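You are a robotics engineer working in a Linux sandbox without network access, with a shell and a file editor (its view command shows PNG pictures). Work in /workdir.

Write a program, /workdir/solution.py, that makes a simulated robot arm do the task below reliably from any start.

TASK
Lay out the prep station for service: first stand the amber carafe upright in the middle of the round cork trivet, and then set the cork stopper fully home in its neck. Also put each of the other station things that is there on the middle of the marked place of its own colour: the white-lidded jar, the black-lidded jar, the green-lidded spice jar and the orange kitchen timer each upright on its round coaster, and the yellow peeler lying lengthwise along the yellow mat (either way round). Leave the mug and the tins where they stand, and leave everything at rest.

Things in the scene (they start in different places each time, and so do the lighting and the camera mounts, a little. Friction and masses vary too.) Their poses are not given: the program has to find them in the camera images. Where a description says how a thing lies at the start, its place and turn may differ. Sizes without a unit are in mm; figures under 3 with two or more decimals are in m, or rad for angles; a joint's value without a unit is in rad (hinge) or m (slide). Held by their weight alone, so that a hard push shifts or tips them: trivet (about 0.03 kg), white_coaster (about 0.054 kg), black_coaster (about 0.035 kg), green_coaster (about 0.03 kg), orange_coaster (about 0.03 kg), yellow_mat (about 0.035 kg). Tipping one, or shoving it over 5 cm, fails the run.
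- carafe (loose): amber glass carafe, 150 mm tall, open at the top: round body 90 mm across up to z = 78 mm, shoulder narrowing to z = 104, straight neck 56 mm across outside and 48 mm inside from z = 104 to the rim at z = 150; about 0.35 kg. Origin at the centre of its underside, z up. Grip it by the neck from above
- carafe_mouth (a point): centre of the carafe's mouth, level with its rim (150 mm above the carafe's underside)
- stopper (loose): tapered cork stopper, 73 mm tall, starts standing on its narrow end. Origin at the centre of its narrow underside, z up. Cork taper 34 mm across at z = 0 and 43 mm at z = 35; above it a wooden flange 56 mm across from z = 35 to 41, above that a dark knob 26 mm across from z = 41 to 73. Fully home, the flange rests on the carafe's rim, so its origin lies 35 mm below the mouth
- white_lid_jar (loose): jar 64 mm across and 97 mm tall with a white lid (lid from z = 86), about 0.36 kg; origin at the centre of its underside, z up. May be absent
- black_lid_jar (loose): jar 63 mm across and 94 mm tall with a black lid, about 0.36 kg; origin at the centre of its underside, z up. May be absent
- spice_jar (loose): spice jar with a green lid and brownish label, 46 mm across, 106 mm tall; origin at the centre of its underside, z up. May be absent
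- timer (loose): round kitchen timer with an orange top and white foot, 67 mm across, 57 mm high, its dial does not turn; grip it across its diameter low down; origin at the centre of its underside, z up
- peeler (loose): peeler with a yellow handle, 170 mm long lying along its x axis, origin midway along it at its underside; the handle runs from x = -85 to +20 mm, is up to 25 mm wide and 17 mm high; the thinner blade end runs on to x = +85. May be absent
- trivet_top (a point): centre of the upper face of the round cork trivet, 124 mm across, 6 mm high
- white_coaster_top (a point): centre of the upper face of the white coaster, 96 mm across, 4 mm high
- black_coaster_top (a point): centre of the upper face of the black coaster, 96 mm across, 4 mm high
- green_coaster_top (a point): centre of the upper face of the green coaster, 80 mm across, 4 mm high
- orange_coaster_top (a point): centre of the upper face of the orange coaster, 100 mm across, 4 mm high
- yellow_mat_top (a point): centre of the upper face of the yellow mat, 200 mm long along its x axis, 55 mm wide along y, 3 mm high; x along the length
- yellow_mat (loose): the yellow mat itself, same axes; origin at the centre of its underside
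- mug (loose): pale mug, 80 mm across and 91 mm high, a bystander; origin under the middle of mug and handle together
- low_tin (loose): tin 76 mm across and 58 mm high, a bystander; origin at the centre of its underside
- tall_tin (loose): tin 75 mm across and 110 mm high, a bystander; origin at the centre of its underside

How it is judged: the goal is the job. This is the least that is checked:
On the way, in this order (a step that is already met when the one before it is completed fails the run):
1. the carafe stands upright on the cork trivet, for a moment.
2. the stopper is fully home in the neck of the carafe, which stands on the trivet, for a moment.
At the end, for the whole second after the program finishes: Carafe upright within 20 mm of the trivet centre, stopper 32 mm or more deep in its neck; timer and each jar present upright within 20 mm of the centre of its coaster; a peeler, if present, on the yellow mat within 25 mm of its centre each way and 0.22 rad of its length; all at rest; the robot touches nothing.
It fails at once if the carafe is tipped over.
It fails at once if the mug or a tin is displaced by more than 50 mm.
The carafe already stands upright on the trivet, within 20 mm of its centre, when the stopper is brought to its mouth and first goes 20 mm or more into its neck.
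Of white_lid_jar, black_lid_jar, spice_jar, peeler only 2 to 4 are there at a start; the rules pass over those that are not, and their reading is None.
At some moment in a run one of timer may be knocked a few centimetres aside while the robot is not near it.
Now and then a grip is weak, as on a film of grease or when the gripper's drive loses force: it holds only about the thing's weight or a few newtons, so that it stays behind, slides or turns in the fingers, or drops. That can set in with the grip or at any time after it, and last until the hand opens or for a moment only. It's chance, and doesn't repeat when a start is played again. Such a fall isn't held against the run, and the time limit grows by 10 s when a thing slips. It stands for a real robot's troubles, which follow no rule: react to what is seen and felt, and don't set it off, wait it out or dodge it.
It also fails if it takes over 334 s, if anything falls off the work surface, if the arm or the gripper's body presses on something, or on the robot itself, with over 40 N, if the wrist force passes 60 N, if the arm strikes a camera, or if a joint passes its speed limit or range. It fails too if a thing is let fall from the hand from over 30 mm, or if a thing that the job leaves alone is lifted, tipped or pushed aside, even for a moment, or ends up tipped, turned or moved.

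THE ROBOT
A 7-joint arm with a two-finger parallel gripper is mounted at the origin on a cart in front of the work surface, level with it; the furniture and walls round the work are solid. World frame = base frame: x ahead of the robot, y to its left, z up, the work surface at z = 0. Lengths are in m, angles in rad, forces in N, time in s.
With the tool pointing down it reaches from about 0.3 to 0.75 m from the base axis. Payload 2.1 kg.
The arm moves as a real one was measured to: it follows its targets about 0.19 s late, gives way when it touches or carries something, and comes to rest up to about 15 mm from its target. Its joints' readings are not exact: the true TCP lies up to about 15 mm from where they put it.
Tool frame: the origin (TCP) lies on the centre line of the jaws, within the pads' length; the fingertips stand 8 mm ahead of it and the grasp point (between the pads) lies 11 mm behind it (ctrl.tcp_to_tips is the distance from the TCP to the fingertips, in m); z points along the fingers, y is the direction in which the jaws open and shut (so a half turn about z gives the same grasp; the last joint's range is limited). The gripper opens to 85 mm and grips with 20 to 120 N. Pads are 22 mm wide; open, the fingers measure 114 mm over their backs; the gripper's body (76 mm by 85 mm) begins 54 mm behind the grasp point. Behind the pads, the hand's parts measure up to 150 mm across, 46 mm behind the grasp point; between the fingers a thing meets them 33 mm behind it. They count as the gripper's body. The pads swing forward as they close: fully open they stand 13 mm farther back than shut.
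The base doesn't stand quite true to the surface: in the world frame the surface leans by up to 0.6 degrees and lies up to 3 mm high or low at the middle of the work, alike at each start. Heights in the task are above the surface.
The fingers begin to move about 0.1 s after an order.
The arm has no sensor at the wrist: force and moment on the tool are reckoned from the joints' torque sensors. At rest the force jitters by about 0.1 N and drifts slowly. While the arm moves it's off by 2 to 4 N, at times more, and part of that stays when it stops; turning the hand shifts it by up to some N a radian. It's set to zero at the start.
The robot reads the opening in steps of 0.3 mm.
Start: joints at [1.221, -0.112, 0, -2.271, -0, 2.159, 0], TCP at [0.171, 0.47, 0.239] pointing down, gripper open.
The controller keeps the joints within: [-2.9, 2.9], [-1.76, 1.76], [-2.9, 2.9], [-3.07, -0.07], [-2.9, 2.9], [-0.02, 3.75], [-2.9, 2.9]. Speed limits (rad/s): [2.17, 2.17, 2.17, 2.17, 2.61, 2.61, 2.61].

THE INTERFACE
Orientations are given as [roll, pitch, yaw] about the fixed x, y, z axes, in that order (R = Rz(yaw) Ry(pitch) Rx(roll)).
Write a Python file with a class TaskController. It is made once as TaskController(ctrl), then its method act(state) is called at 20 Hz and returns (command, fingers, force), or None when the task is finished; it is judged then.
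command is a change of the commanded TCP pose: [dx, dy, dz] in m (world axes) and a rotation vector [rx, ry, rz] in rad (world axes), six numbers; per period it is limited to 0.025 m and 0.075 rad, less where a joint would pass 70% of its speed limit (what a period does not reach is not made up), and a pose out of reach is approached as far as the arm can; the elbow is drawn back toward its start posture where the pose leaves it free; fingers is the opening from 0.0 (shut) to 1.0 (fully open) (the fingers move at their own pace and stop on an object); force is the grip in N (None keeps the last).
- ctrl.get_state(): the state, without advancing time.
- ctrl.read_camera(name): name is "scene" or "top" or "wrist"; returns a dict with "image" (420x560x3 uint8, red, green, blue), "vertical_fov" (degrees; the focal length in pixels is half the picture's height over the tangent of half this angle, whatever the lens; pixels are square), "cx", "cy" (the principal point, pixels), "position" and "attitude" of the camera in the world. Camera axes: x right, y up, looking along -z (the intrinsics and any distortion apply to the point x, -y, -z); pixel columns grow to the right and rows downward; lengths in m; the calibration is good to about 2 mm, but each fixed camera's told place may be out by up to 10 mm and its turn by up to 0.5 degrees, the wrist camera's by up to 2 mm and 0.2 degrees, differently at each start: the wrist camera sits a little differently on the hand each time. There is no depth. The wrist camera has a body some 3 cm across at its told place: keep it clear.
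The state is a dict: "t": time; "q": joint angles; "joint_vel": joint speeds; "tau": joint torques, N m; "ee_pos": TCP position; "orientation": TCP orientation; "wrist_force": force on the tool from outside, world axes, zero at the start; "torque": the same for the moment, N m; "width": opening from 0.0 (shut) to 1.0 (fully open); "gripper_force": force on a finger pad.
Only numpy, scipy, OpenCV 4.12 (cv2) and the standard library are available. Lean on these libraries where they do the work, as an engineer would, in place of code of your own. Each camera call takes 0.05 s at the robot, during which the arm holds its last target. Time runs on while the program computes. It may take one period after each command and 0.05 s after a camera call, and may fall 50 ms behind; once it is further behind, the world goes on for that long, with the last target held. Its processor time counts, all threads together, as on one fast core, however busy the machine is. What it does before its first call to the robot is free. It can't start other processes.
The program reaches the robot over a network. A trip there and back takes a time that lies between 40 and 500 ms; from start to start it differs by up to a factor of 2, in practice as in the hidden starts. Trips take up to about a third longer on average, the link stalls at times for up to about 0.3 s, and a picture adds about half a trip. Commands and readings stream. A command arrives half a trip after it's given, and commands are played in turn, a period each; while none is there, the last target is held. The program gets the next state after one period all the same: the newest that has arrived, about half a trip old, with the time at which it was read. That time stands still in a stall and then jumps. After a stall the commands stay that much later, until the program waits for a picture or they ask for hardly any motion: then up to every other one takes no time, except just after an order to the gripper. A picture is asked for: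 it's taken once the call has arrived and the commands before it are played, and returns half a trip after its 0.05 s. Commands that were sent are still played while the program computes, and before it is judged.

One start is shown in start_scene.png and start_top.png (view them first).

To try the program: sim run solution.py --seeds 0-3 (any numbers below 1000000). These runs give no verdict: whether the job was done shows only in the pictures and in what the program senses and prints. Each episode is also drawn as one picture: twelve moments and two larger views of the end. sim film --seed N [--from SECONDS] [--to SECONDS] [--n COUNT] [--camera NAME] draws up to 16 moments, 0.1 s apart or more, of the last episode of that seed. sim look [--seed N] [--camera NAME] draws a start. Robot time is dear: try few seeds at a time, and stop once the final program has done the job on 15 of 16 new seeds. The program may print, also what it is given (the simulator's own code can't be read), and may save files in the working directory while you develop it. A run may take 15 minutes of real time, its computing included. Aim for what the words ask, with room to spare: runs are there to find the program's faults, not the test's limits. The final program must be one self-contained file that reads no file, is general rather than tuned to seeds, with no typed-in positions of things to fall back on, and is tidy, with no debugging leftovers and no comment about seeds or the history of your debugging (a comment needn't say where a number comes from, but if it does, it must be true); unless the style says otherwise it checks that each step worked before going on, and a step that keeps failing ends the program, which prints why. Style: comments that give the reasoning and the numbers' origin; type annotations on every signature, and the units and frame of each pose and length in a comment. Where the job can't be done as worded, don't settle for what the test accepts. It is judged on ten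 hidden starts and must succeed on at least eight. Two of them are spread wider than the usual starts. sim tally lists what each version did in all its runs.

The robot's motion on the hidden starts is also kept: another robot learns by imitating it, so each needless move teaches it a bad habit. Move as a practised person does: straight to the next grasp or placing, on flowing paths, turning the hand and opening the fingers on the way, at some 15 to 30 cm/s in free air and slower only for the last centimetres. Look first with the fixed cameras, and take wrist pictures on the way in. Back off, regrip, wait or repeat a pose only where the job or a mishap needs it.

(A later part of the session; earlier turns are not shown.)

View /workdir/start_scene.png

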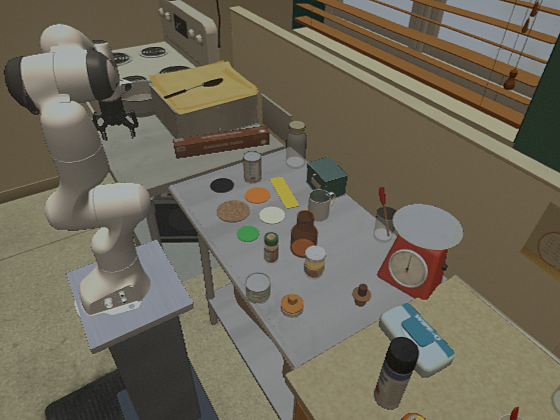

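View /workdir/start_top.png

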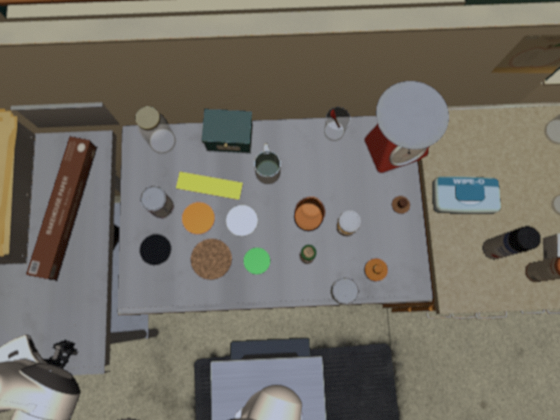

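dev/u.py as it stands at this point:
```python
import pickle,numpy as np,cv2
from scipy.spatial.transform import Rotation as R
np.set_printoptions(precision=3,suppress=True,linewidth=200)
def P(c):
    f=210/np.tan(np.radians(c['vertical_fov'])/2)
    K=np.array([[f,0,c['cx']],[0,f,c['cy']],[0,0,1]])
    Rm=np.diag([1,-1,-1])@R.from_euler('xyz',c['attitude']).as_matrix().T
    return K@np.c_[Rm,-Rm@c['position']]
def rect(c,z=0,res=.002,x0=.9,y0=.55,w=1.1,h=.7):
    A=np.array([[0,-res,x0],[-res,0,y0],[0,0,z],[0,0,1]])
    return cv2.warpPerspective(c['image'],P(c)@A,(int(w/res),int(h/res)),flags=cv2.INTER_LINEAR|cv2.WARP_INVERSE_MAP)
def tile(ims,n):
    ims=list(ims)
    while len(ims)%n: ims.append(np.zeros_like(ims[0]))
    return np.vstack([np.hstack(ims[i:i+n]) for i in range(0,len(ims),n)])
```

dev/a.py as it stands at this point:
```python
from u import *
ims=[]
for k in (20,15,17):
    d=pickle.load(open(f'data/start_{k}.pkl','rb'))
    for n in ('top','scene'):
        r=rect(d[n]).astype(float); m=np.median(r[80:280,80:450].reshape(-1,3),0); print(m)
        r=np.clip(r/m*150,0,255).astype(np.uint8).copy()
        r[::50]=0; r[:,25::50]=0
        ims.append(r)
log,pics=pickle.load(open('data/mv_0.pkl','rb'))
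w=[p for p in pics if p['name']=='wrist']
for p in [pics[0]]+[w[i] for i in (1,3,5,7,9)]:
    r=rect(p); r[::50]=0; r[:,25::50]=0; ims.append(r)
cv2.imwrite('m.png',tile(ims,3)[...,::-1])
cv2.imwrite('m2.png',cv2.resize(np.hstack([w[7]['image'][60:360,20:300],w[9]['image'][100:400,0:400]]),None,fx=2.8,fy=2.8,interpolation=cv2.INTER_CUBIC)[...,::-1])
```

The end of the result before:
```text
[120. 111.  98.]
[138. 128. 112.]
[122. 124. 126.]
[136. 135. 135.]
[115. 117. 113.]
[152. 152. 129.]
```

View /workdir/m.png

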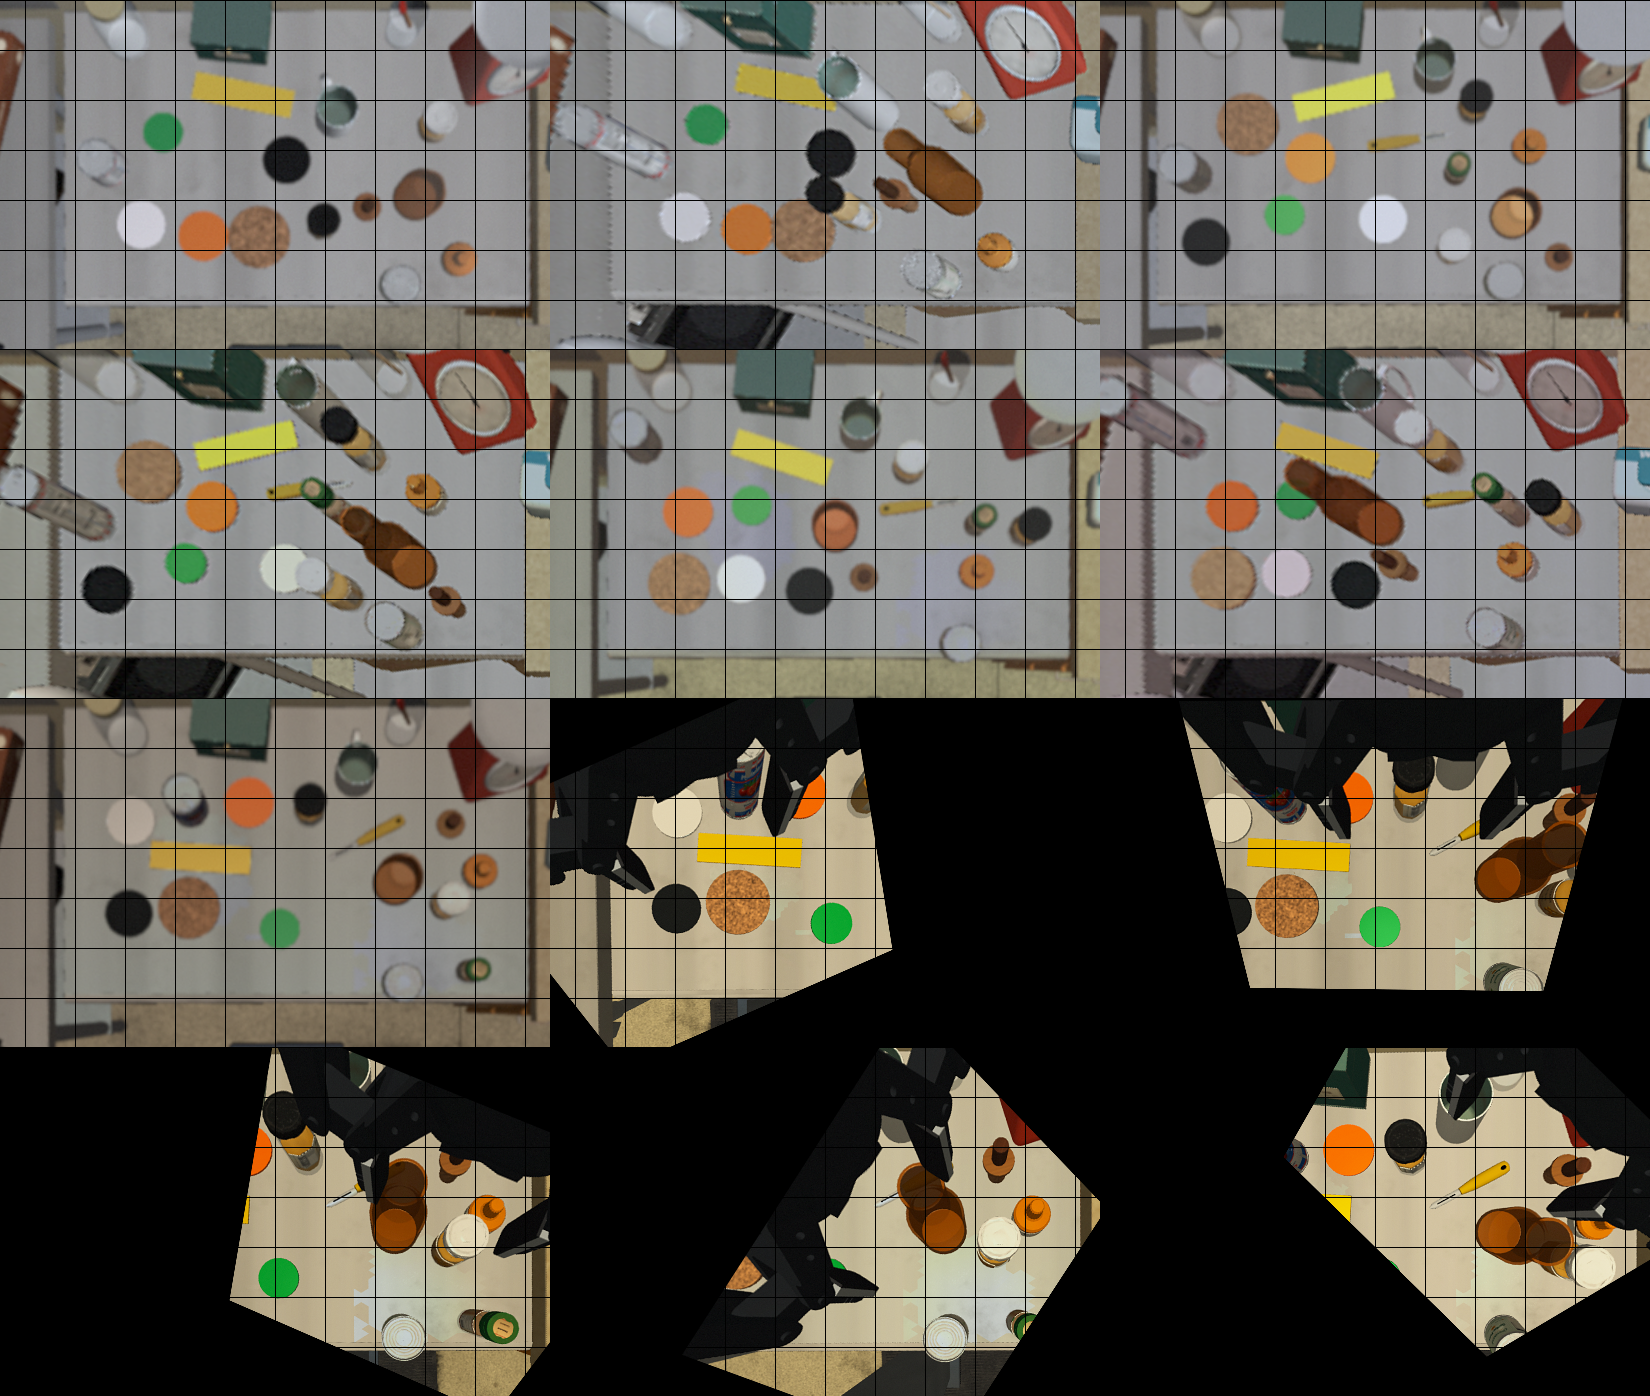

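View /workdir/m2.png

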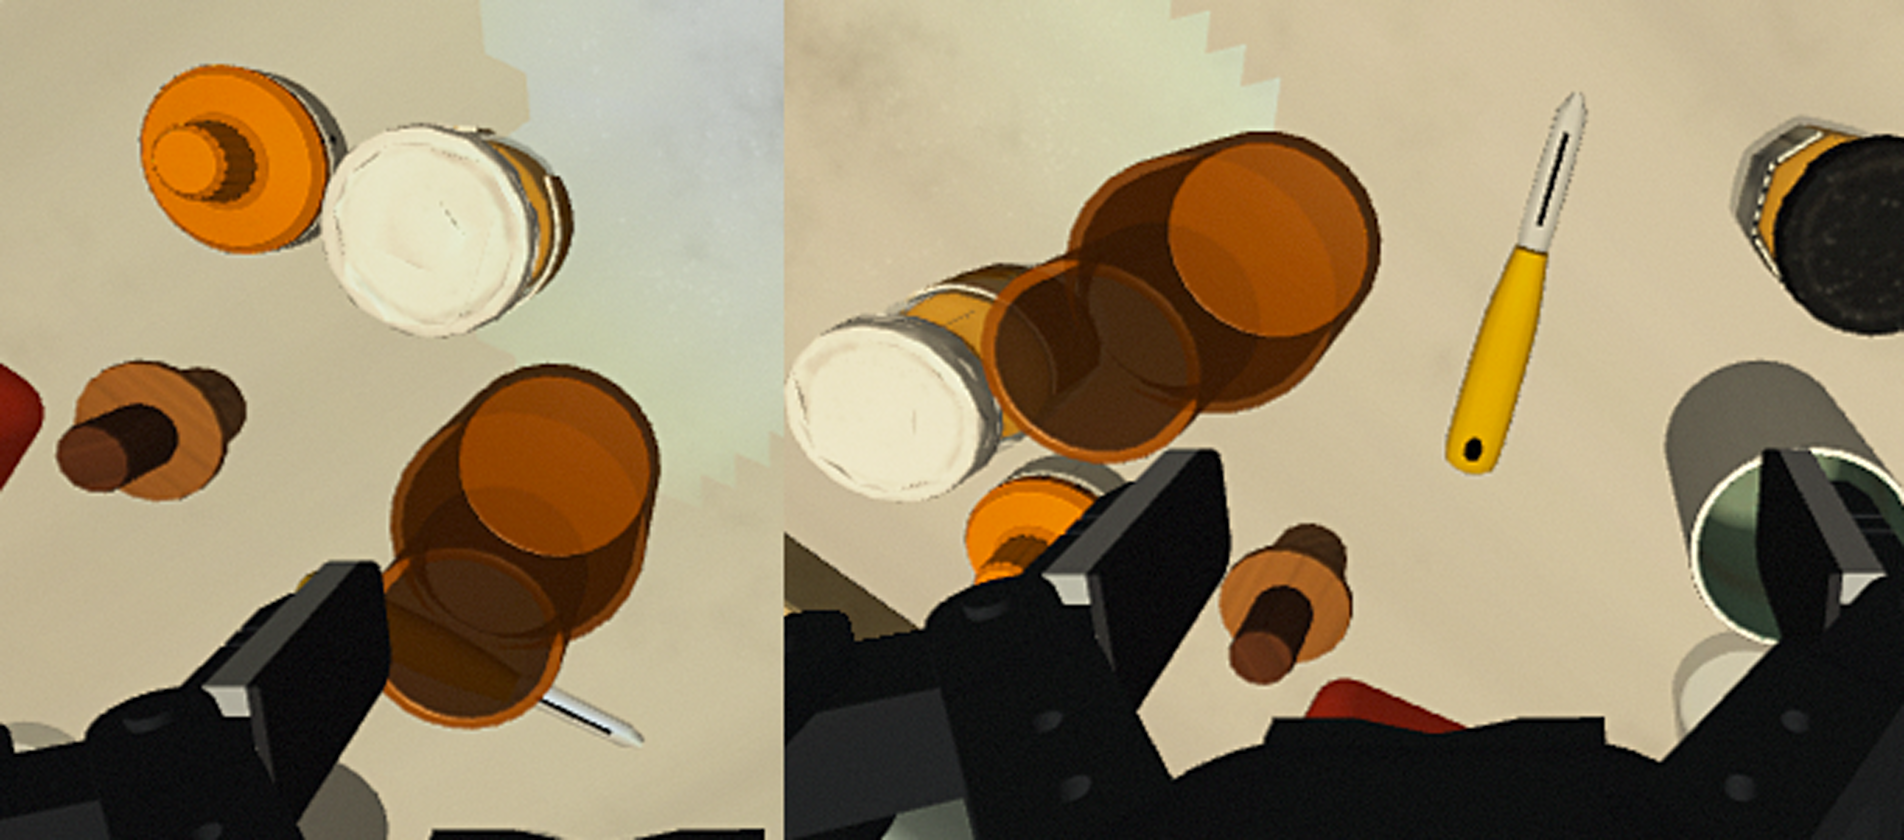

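```bash
cd /workdir; cat > dev/a.py <<'E'
from u import *
log,pics=pickle.load(open('data/mv_0.pkl','rb'))
t,s=pics[0],pics[1]
ims=[]
for z in (0.08,0.1,0.18,0.2,0.22,.24):
    a=rect(t,z,.0015,1.05,.35,1.0,.5); b=rect(s,z,.0015,1.05,.35,1.0,.5)
    r=cv2.addWeighted(a,.7,b,.7,0)
    for x in np.arange(.6,1.05,.1): r[int((1.05-x)/.0015)]=0
    for y in np.arange(-.6,.35,.1): r[:,int((.35-y)/.0015)]=0
    cv2.putText(r,str(z),(5,20),0,.7,(255,255,0)); ims.append(r)
cv2.imwrite('m.png',tile(ims,2)[...,::-1])
# Franka FK check
def fk(q):
    a=[0,0,0,.0825,-.0825,0,.088];d=[.333,0,.316,0,.384,0,0];al=np.array([0,-1,1,1,-1,1,1])*np.pi/2
    T=np.eye(4)
    for i in range(7):
        c,s_=np.cos(q[i]),np.sin(q[i]);ca,sa=np.cos(al[i]),np.sin(al[i])
        T=T@np.array([[c,-s_,0,a[i]],[s_*ca,c*ca,-sa,-d[i]*sa],[s_*sa,c*sa,ca,d[i]*ca],[0,0,0,1]])
    return T
for i in (0,100,150,200,250,400):
    st=log[i][0];T=fk(st['q']);Rt=R.from_euler('xyz',st['orientation'])
    print(T[:3,:3].T@(st['ee_pos']-T[:3,3]),(R.from_matrix(T[:3,:3]).inv()*Rt).as_rotvec(),st['q'])
for p in pics:
    if p['name']=='wrist':
        st=p['st'];Rt=R.from_euler('xyz',st['orientation']);print(Rt.inv().apply(p['position']-st['ee_pos'])*1e3,(Rt.inv()*R.from_euler('xyz',p['attitude'])).as_euler('xyz'))
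E
python3 dev/a.py
```

View /workdir/m.png

View /workdir/pics/film_3_3.png

```text
[ 0.    -0.     0.272] [ 0. -0. -0.] [ 1.221 -0.112 -0.    -2.27   0.     2.159  0.   ]
[-0.    -0.     0.272] [ 0. -0. -0.] [ 0.189 -0.132 -0.28  -2.265 -0.051  2.156 -0.054]
[ 0.    -0.     0.272] [ 0.  0. -0.] [-0.246 -0.083 -0.253 -2.234 -0.043  2.156 -0.071]
[ 0.    -0.     0.272] [0. 0. 0.] [-0.364 -0.081 -0.137 -2.234 -0.031  2.156 -1.477]
[-0.    -0.     0.272] [ 0. -0.  0.] [-0.252  0.22   0.006 -1.855 -0.014  2.096  0.536]
[ 0.    -0.     0.272] [0. 0. 0.] [ 0.209  0.257  0.043 -1.854 -0.03   2.1   -0.132]
[ -72.841  -15.526 -135.083] [ 2.859  0.002 -1.578]
[ -70.434  -13.148 -134.298] [ 2.86  0.   -1.57]
[ -71.398  -15.041 -134.737] [ 2.859  0.001 -1.574]
[ -70.433  -13.162 -134.264] [ 2.86  0.   -1.57]
[ -71.137  -14.572 -134.587] [ 2.86  -0.001 -1.574]
[ -70.436  -13.094 -134.283] [ 2.86  -0.001 -1.57 ]
[ -70.289  -14.237 -134.281] [ 2.86  -0.001 -1.554]
[ -70.417  -13.116 -134.257] [ 2.86  -0.001 -1.57 ]
[ -72.037   -9.817 -134.53 ] [ 2.86  -0.001 -1.595]
[ -70.443  -13.136 -134.276] [ 2.86  -0.001 -1.57 ]
[ -71.478  -12.225 -134.69 ] [ 2.86  -0.002 -1.558]
[ -70.48   -13.248 -134.311] [ 2.86  0.   -1.57]
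[ -70.457  -13.109 -134.249] [ 2.86  -0.001 -1.57 ]
[ -70.442  -13.118 -134.264] [ 2.86  -0.001 -1.57 ]
```

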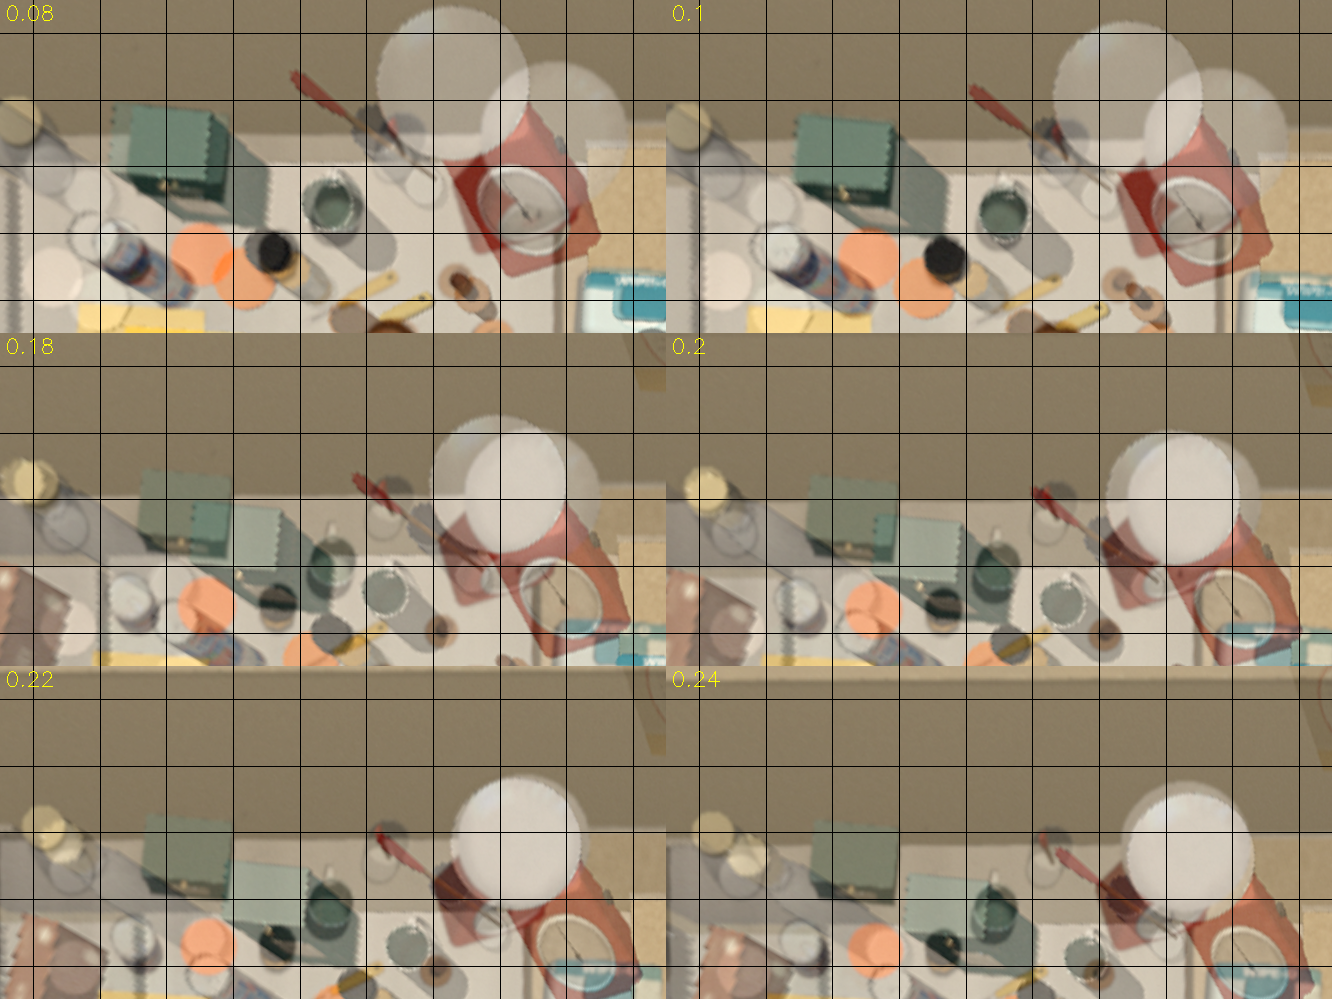

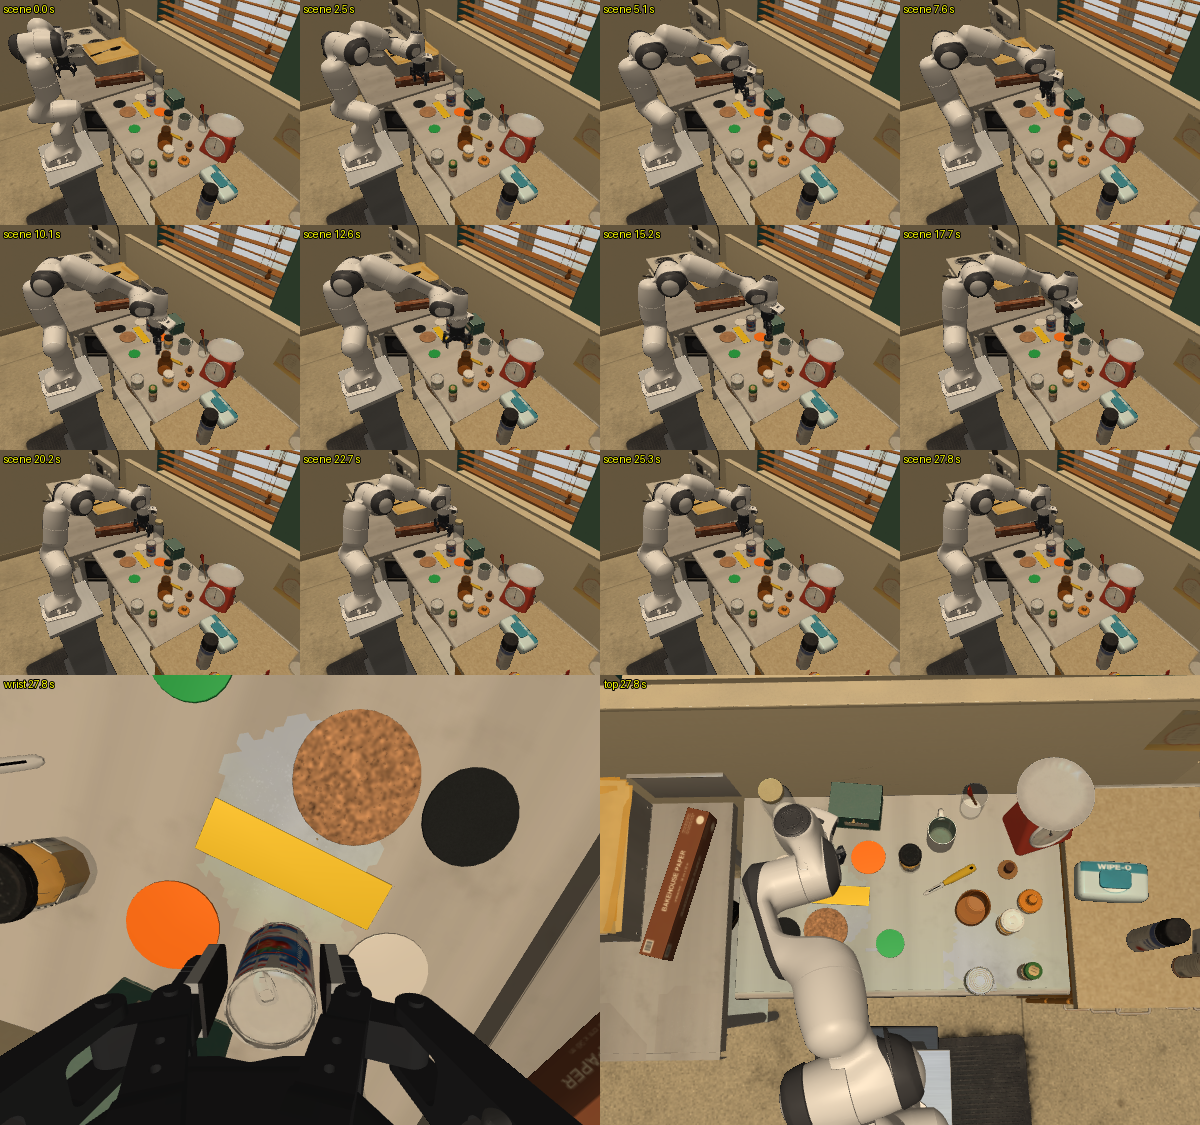

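```bash
cd /workdir; cat > dev/a.py <<'E'
from u import *
log,pics=pickle.load(open('data/mv_0.pkl','rb'))
ims=[]
for p in pics[2:]:
    if p['name']!='wrist':
        st=p['st'];Rt=R.from_euler('xyz',st['orientation'])
        def pr(v):
            h=P(p)@np.r_[st['ee_pos']+Rt.apply(v),1]; return h[:2]/h[2]
        c=pr([0,0,-.13]).astype(int); S=3.5
        im=cv2.getRectSubPix(p['image'],(140,140),(float(c[0]),float(c[1])))
        im=cv2.resize(im,None,fx=S,fy=S,interpolation=cv2.INTER_CUBIC)
        for v,col in (([0,0,0],(255,0,0)),([0,0,-.165],(255,0,0)),([.1,0,-.165],(0,255,0)),([-.07,-.013,-.134],(0,0,255))):
            cv2.circle(im,tuple(((pr(v)-c+70)*S).astype(int)),3,col,-1)
        ims.append(im)
cv2.imwrite('m.png',tile(ims,4)[...,::-1])
E
python3 dev/a.py
```

View /workdir/m.png

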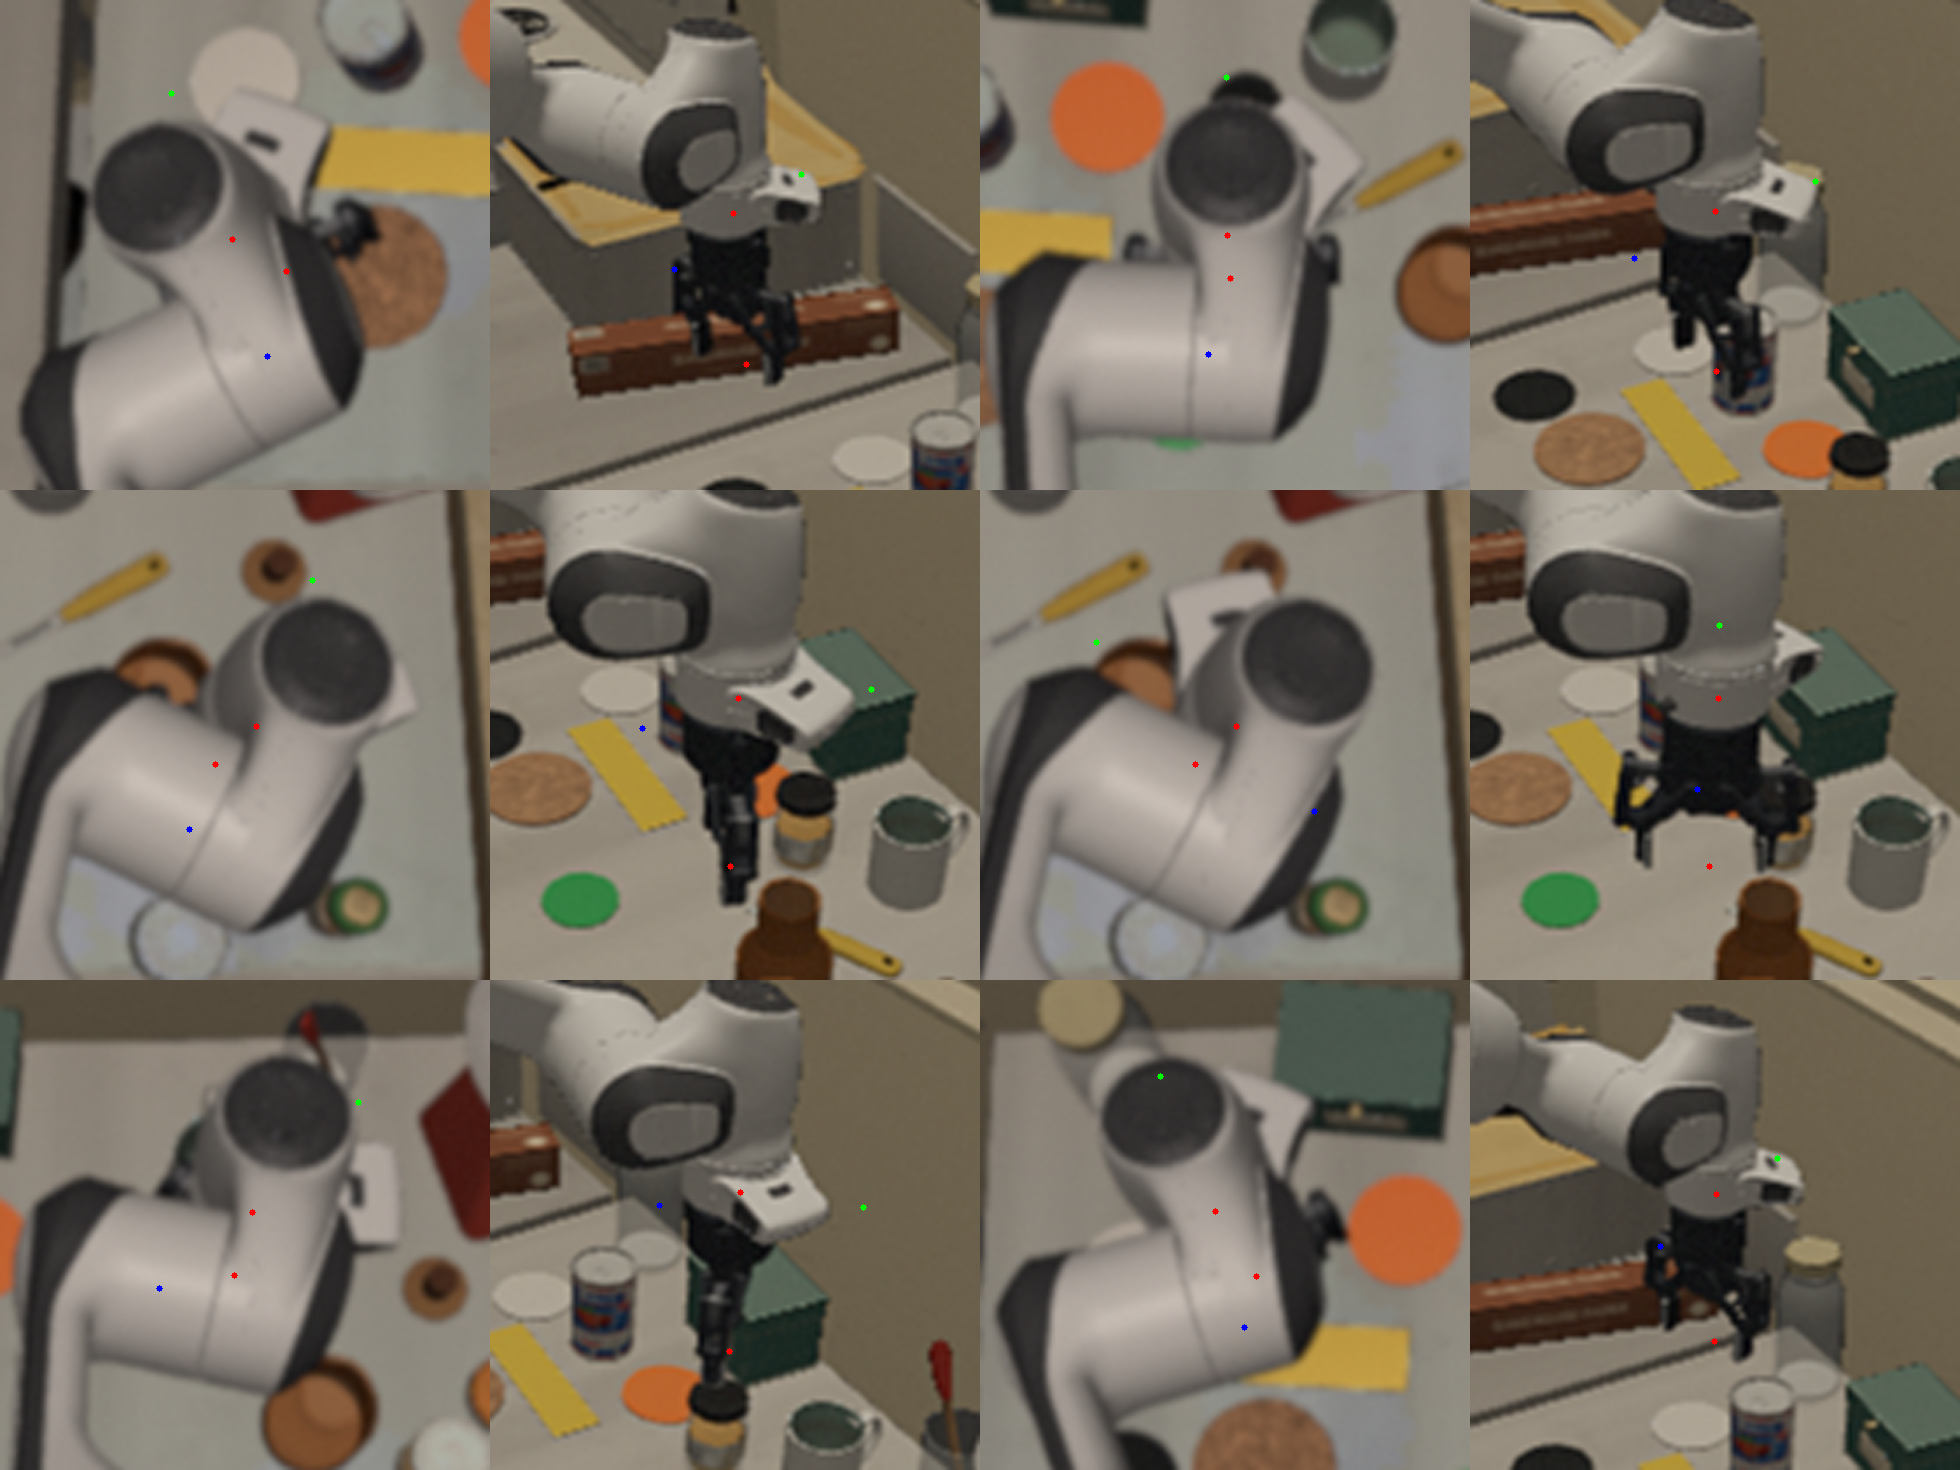

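```bash
cd /workdir; cat > dev/a.py <<'E'
from u import *
RES=.002
def ring(img,r):
    g=cv2.GaussianBlur(img,(0,0),1.0)
    dx=cv2.Sobel(g,cv2.CV_32F,1,0)/8;dy=cv2.Sobel(g,cv2.CV_32F,0,1)/8
    e=cv2.Canny((dx*4000).astype(np.int16),(dy*4000).astype(np.int16),25,45,L2gradient=True)>0
    a=(dx*dx-dy*dy).sum(2);b=(2*dx*dy).sum(2);n=np.hypot(a,b)+1e-9
    k=int(r/RES)+4;y,x=np.mgrid[-k:k+1,-k:k+1];rho=np.hypot(x,y);th=np.arctan2(y,x)
    w=np.exp(-.5*((rho-r/RES)/1.3)**2)/(2*np.pi*r/RES)
    return cv2.filter2D((e*a/n).astype('f4'),-1,w*np.cos(2*th))+cv2.filter2D((e*b/n).astype('f4'),-1,w*np.sin(2*th))
K=dict(trivet=(.006,.062),c96=(.004,.049),green=(.004,.04),jar=(.092,.032),spice=(.103,.023),timer=(.028,.0335),stop=(.041,.028),low=(.058,.038),tall=(.11,.0375),mug=(.091,.04),car=(.07,.045))
ims=[]
for k in (20,15,17):
    d=pickle.load(open(f'data/start_{k}.pkl','rb'));c=d['top']
    m=np.median(rect(c)[80:280,80:450].reshape(-1,3),0)
    print(k)
    for n,(z,r) in K.items():
        im=(rect(c,z)/m).astype('f4');s=ring(im,r)
        hsv=cv2.cvtColor(im,cv2.COLOR_RGB2HSV)
        out=[]
        for i in range(3):
            v,u=np.unravel_index(s.argmax(),s.shape);mk=np.zeros(s.shape,'u1');cv2.circle(mk,(u,v),int(r/RES*.75),1,-1)
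            col=cv2.cvtColor(np.median(im[mk>0],0).reshape(1,1,3),cv2.COLOR_RGB2HSV).ravel()
            out.append(f'{s[v,u]:.2f} ({.9-v*RES:.2f},{.55-u*RES:.2f}) h{col[0]:.0f} s{col[1]:.2f} v{col[2]:.2f}');cv2.circle(s,(u,v),20,0,-1)
        print('  ',n,' | '.join(out))
E
python3 dev/a.py
```

```text
20
   trivet 1.05 (0.43,0.03) h26 s0.41 v0.92 | 0.43 (0.52,-0.28) h21 s0.39 v0.73 | 0.32 (0.35,-0.27) h234 s0.01 v1.03
   c96 1.10 (0.43,0.14) h23 s0.71 v1.29 | 1.03 (0.45,0.27) h246 s0.05 v1.42 | 0.72 (0.58,-0.02) h224 s0.09 v0.18
   green 0.98 (0.64,0.22) h142 s0.64 v0.87 | 0.98 (0.33,-0.25) h214 s0.05 v1.09 | 0.82 (0.69,-0.12) h152 s0.13 v0.74
   jar 1.07 (0.38,-0.35) h24 s0.49 v1.01 | 1.00 (0.64,-0.31) h218 s0.03 v1.23 | 0.96 (0.45,-0.09) h200 s0.04 v0.17
   spice 0.78 (0.65,-0.12) h153 s0.13 v0.75 | 0.75 (0.47,-0.17) h22 s0.45 v0.52 | 0.59 (0.38,-0.34) h25 s0.49 v0.93
   timer 1.04 (0.38,-0.36) h24 s0.50 v1.00 | 0.95 (0.66,-0.33) h212 s0.03 v1.22 | 0.95 (0.46,-0.09) h200 s0.04 v0.17
   stop 1.03 (0.48,-0.18) h22 s0.46 v0.62 | 0.75 (0.66,-0.12) h153 s0.13 v0.75 | 0.72 (0.82,-0.25) h210 s0.06 v1.12
   low 1.09 (0.62,0.21) h142 s0.64 v0.87 | 0.98 (0.33,-0.24) h219 s0.05 v1.10 | 0.86 (0.67,-0.12) h154 s0.14 v0.74
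   tall 0.96 (0.33,-0.23) h214 s0.05 v1.09 | 0.89 (0.61,0.20) h142 s0.64 v0.87 | 0.86 (0.85,0.31) h48 s0.22 v1.02
   mug 0.97 (0.49,-0.26) h22 s0.42 v0.73 | 0.84 (0.33,-0.24) h219 s0.05 v1.10 | 0.74 (0.79,0.28) h212 s0.06 v1.23
   car 1.07 (0.57,-0.02) h224 s0.09 v0.18 | 1.07 (0.44,0.25) h246 s0.05 v1.42 | 0.88 (0.42,0.14) h23 s0.71 v1.29
15
   trivet 1.10 (0.65,0.25) h27 s0.38 v0.94 | 0.41 (0.49,-0.27) h32 s0.47 v1.11 | 0.39 (0.54,0.39) h219 s0.03 v0.98
   c96 1.11 (0.58,0.13) h33 s0.62 v1.35 | 0.97 (0.48,-0.28) h31 s0.49 v1.16 | 0.96 (0.46,-0.02) h223 s0.08 v1.51
   green 1.13 (0.47,-0.27) h30 s0.49 v1.16 | 1.08 (0.47,0.18) h128 s0.49 v1.13 | 0.86 (0.78,-0.12) h123 s0.10 v0.72
   jar 1.05 (0.59,-0.29) h28 s0.62 v1.11 | 1.05 (0.33,-0.25) h217 s0.06 v1.11 | 0.95 (0.68,-0.19) h210 s0.02 v0.32
   spice 0.97 (0.55,-0.16) h36 s0.30 v0.93 | 0.77 (0.38,-0.34) h20 s0.37 v0.56 | 0.73 (0.46,-0.27) h31 s0.43 v1.30
   timer 1.03 (0.60,-0.30) h27 s0.62 v1.11 | 1.01 (0.34,-0.26) h217 s0.06 v1.11 | 0.97 (0.70,-0.20) h210 s0.02 v0.32
   stop 1.01 (0.38,-0.36) h20 s0.41 v0.63 | 0.86 (0.82,-0.23) h225 s0.03 v1.06 | 0.68 (0.48,-0.29) h31 s0.44 v1.28
   low 1.12 (0.46,0.17) h128 s0.49 v1.13 | 1.03 (0.46,-0.27) h30 s0.49 v1.16 | 0.89 (0.80,0.30) h225 s0.03 v1.06
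   tall 1.06 (0.45,-0.26) h30 s0.48 v1.16 | 0.99 (0.45,0.16) h128 s0.49 v1.13 | 0.90 (0.74,-0.11) h128 s0.11 v0.73
   mug 1.07 (0.45,-0.26) h31 s0.49 v1.16 | 0.93 (0.79,0.29) h241 s0.03 v1.06 | 0.76 (0.75,-0.11) h123 s0.10 v0.70
   car 1.10 (0.45,-0.02) h223 s0.08 v1.51 | 1.06 (0.41,0.32) h210 s0.02 v0.31 | 0.96 (0.47,-0.27) h30 s0.49 v1.16
17
   trivet 1.07 (0.43,0.29) h30 s0.40 v1.02 | 0.38 (0.55,-0.00) h21 s0.57 v1.06 | 0.37 (0.73,0.37) h148 s0.02 v0.98
   c96 1.12 (0.57,0.27) h23 s0.67 v1.33 | 0.92 (0.44,0.17) h193 s0.05 v1.44 | 0.91 (0.55,-0.02) h21 s0.60 v1.10
   green 1.02 (0.59,0.15) h126 s0.48 v1.09 | 0.91 (0.54,-0.02) h21 s0.60 v1.10 | 0.85 (0.76,-0.07) h98 s0.13 v0.68
   jar 1.07 (0.44,-0.28) h28 s0.62 v1.10 | 0.99 (0.31,-0.26) h203 s0.05 v1.10 | 0.96 (0.53,-0.39) h89 s0.02 v0.30
   spice 1.00 (0.54,-0.30) h38 s0.31 v0.90 | 0.74 (0.43,-0.07) h24 s0.39 v0.58 | 0.67 (0.71,-0.07) h154 s0.13 v0.77
   timer 1.07 (0.45,-0.30) h28 s0.62 v1.10 | 0.97 (0.31,-0.27) h203 s0.05 v1.10 | 0.97 (0.55,-0.41) h89 s0.02 v0.30
   stop 0.99 (0.44,-0.08) h25 s0.42 v0.67 | 0.85 (0.81,-0.23) h123 s0.02 v1.06 | 0.75 (0.55,-0.02) h22 s0.56 v1.22
   low 1.11 (0.57,0.14) h126 s0.48 v1.09 | 0.91 (0.53,-0.02) h21 s0.59 v1.10 | 0.89 (0.74,-0.07) h95 s0.15 v0.68
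   tall 0.99 (0.56,0.13) h126 s0.48 v1.09 | 0.96 (0.52,-0.02) h21 s0.60 v1.10 | 0.91 (0.77,0.28) h57 s0.01 v1.03
   mug 1.10 (0.52,-0.02) h21 s0.60 v1.10 | 0.88 (0.78,0.28) h57 s0.01 v1.03 | 0.75 (0.73,-0.07) h104 s0.13 v0.71
   car 1.07 (0.41,0.03) h147 s0.04 v0.32 | 1.05 (0.43,0.16) h193 s0.05 v1.44 | 0.90 (0.54,-0.02) h21 s0.59 v1.10
```

```bash
cd /workdir; cat > dev/a.py <<'E'
from u import *
from scipy.optimize import least_squares
log,pics=pickle.load(open('data/mv_0.pkl','rb'))
w=[p for p in pics if p['name']=='wrist']
def proj(Pm,X):
    h=X@Pm[:,:3].T+Pm[:,3];return h[...,:2]/h[...,2:]
def fit(c,z,r,xy):
    Pm=P(c);im=c['image'].astype('f4');th=np.linspace(0,2*np.pi,72,endpoint=False);n=np.c_[np.cos(th),np.sin(th),0*th]
    p=np.r_[xy,0.]
    for rng in (20,12,5,3):
        X=n*r+[0,0,z]+p;u=proj(Pm,X);t=proj(Pm,X+1e-3*np.c_[-n[:,1],n[:,0],0*th])-u;nn=np.c_[t[:,1],-t[:,0]];nn/=np.linalg.norm(nn,axis=1)[:,None]
        s=np.arange(-rng,rng+.1,.5);q=(u[:,None]+s[None,:,None]*nn[:,None]).astype('f4')
        pr=cv2.remap(im,q[...,0],q[...,1],cv2.INTER_LINEAR);g=np.linalg.norm(pr[:,3:]-pr[:,:-3],axis=2);k=g.argmax(1);o=s[k]+.75
        e=u+o[:,None]*nn
        f=lambda p:((proj(Pm,n*r+[0,0,z]+p)-e)*nn).sum(1)
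        p=least_squares(f,p,loss='cauchy',f_scale=.7,x_scale=1e-3).x
    return p*1e3,np.mean(np.abs(f(p))<1)
for i,c in enumerate(w):
    print(i,c['st']['ee_pos'],round(c['st']['orientation'][2],2))
    for nme,(z,r,xy) in dict(trivet=(.006,.062,(.487,.175)),black=(.004,.048,(.478,.297)),green=(.004,.04,(.445,-.01)),orange=(.004,.05,(.695,.052)),flange=(.041,.028,(.652,-.345)),rim=(.15,.028,(.535,-.24)),timer=(.028,.0335,(.555,-.398)),wl=(.094,.032,(.5,-.328)),bl=(.092,.0315,(.675,-.065)),sp=(.104,.023,(.36,-.375))).items():
        u=proj(P(c),np.r_[xy,z])
        if 20<u[0]<540 and 20<u[1]<330:
            p,s=fit(c,z,r,xy)
            if s>.55: print('    ',nme,p.round(1),round(s,2))
E
python3 dev/a.py
cat > dev/b.py <<'E'
from u import *
from scipy.optimize import least_squares
log,pics=pickle.load(open('data/mv_0.pkl','rb'))
print(np.array([l[0]['t'] for l in log[:60]]))
E
python3 dev/b.py
```

```text
0 [0.45  0.198 0.25 ] 0.42
     trivet [487.9 175.6   8.9] 1.0
     black [476.8 294.9   7.3] 1.0
     green [447.8  -4.9   9.2] 1.0
1 [0.451 0.198 0.249] 0.41
     trivet [488.1 175.4   8.8] 1.0
     black [476.8 294.6   7.4] 1.0
     green [447.9  -5.1   9.3] 1.0
     orange [671.2  72.6  46.8] 0.64
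2 [ 0.5   -0.05   0.249] -0.01
     trivet [483.1 171.    4.6] 1.0
     green [443.   -9.2   3.8] 1.0
     orange [689.9  52.2  12.3] 0.67
     rim [ 534.5 -240.3    4.6] 0.69
3 [ 0.501 -0.051  0.249] -0.01
     trivet [483.1 170.6   4.9] 1.0
     green [442.9  -9.5   4.6] 1.0
     orange [698.1  53.1   0.4] 0.56
     rim [ 537.1 -246.4   -2.7] 0.72
4 [ 0.446 -0.251  0.24 ] -0.4
     green [437.8  -9.9   2.3] 1.0
     rim [ 529.7 -236.4    5.5] 0.81
     timer [ 548.4 -399.3   12.7] 0.76
     wl [ 489.7 -339.2    0.8] 0.97
5 [ 0.447 -0.25   0.24 ] -0.41
     green [437.8  -9.8   1.7] 1.0
     rim [ 530.  -236.5    5.1] 0.78
     timer [ 551.1 -402.8    8.2] 0.78
     wl [ 489.6 -339.4    0.5] 0.96
     bl [631.8 -85.8  40.1] 0.67
6 [ 0.447 -0.25   0.24 ] 0.98
     flange [ 638.5 -340.2    8.3] 0.71
     rim [ 529.5 -235.4    5. ] 0.79
     timer [ 547.3 -400.2   14.1] 0.86
     wl [ 489.2 -335.8   -0.6] 0.97
7 [ 0.447 -0.25   0.24 ] 0.99
     flange [ 638.3 -340.3    8.7] 0.79
     rim [ 529.4 -235.3    4.9] 0.74
     timer [ 547.1 -400.1   14.7] 0.9
     wl [ 489.2 -335.8   -0.8] 0.99
8 [ 0.599 -0.152  0.239] -0.75
     orange [690.9  49.4   6.1] 1.0
     flange [ 642.7 -347.     5.7] 0.64
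     rim [ 531.1 -246.7   -4.7] 0.62
     timer [ 554.4 -384.8   30.9] 0.67
     bl [667.  -69.8  15.2] 0.85
9 [ 0.6   -0.153  0.239] -0.78
     orange [691.1  49.6   5.6] 1.0
     flange [ 639.1 -339.8   15.5] 0.74
     rim [ 530.5 -238.9    9. ] 0.78
     timer [ 543.5 -482.6  -84.5] 0.56
     wl [ 485.1 -345.1    5. ] 0.9
     bl [667.6 -69.6  14.3] 0.81
10 [0.592 0.151 0.221] 0.38
     trivet [487.6 171.2   5.1] 1.0
     black [475.9 291.    3.5] 1.0
     orange [696.6  52.8  13.8] 0.94
11 [0.594 0.148 0.221] 0.39
     trivet [487.5 171.4   4.8] 1.0
     black [475.7 291.2   3.4] 1.0
     orange [696.5  53.1  14. ] 0.93
12 [0.599 0.149 0.218] 0.4
     trivet [487.5 171.7   5.3] 1.0
     black [475.6 291.5   3.7] 1.0
     orange [696.3  53.6  14.7] 1.0
13 [0.599 0.149 0.218] 0.4
     trivet [487.4 171.6   5.1] 1.0
     black [475.6 291.4   4. ] 1.0
     orange [695.7  54.5  16.5] 0.78
[0.    0.358 0.408 0.458 0.508 0.558 0.608 0.65  0.708 0.758 0.808 0.85  0.908 0.958 1.008 1.058 1.108 1.15  1.208 1.25  1.292 1.358 1.408 1.458 1.508 1.558 1.608 1.658 1.7   1.75  1.8   1.858 1.9
 1.958 2.    2.058 2.108 2.358 2.408 2.458 2.508 2.55  2.608 2.658 2.708 2.75  2.8   2.85  2.908 2.95  3.    3.058 3.65  3.7   3.742 3.8   3.842 3.9   3.95  4.   ]
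```

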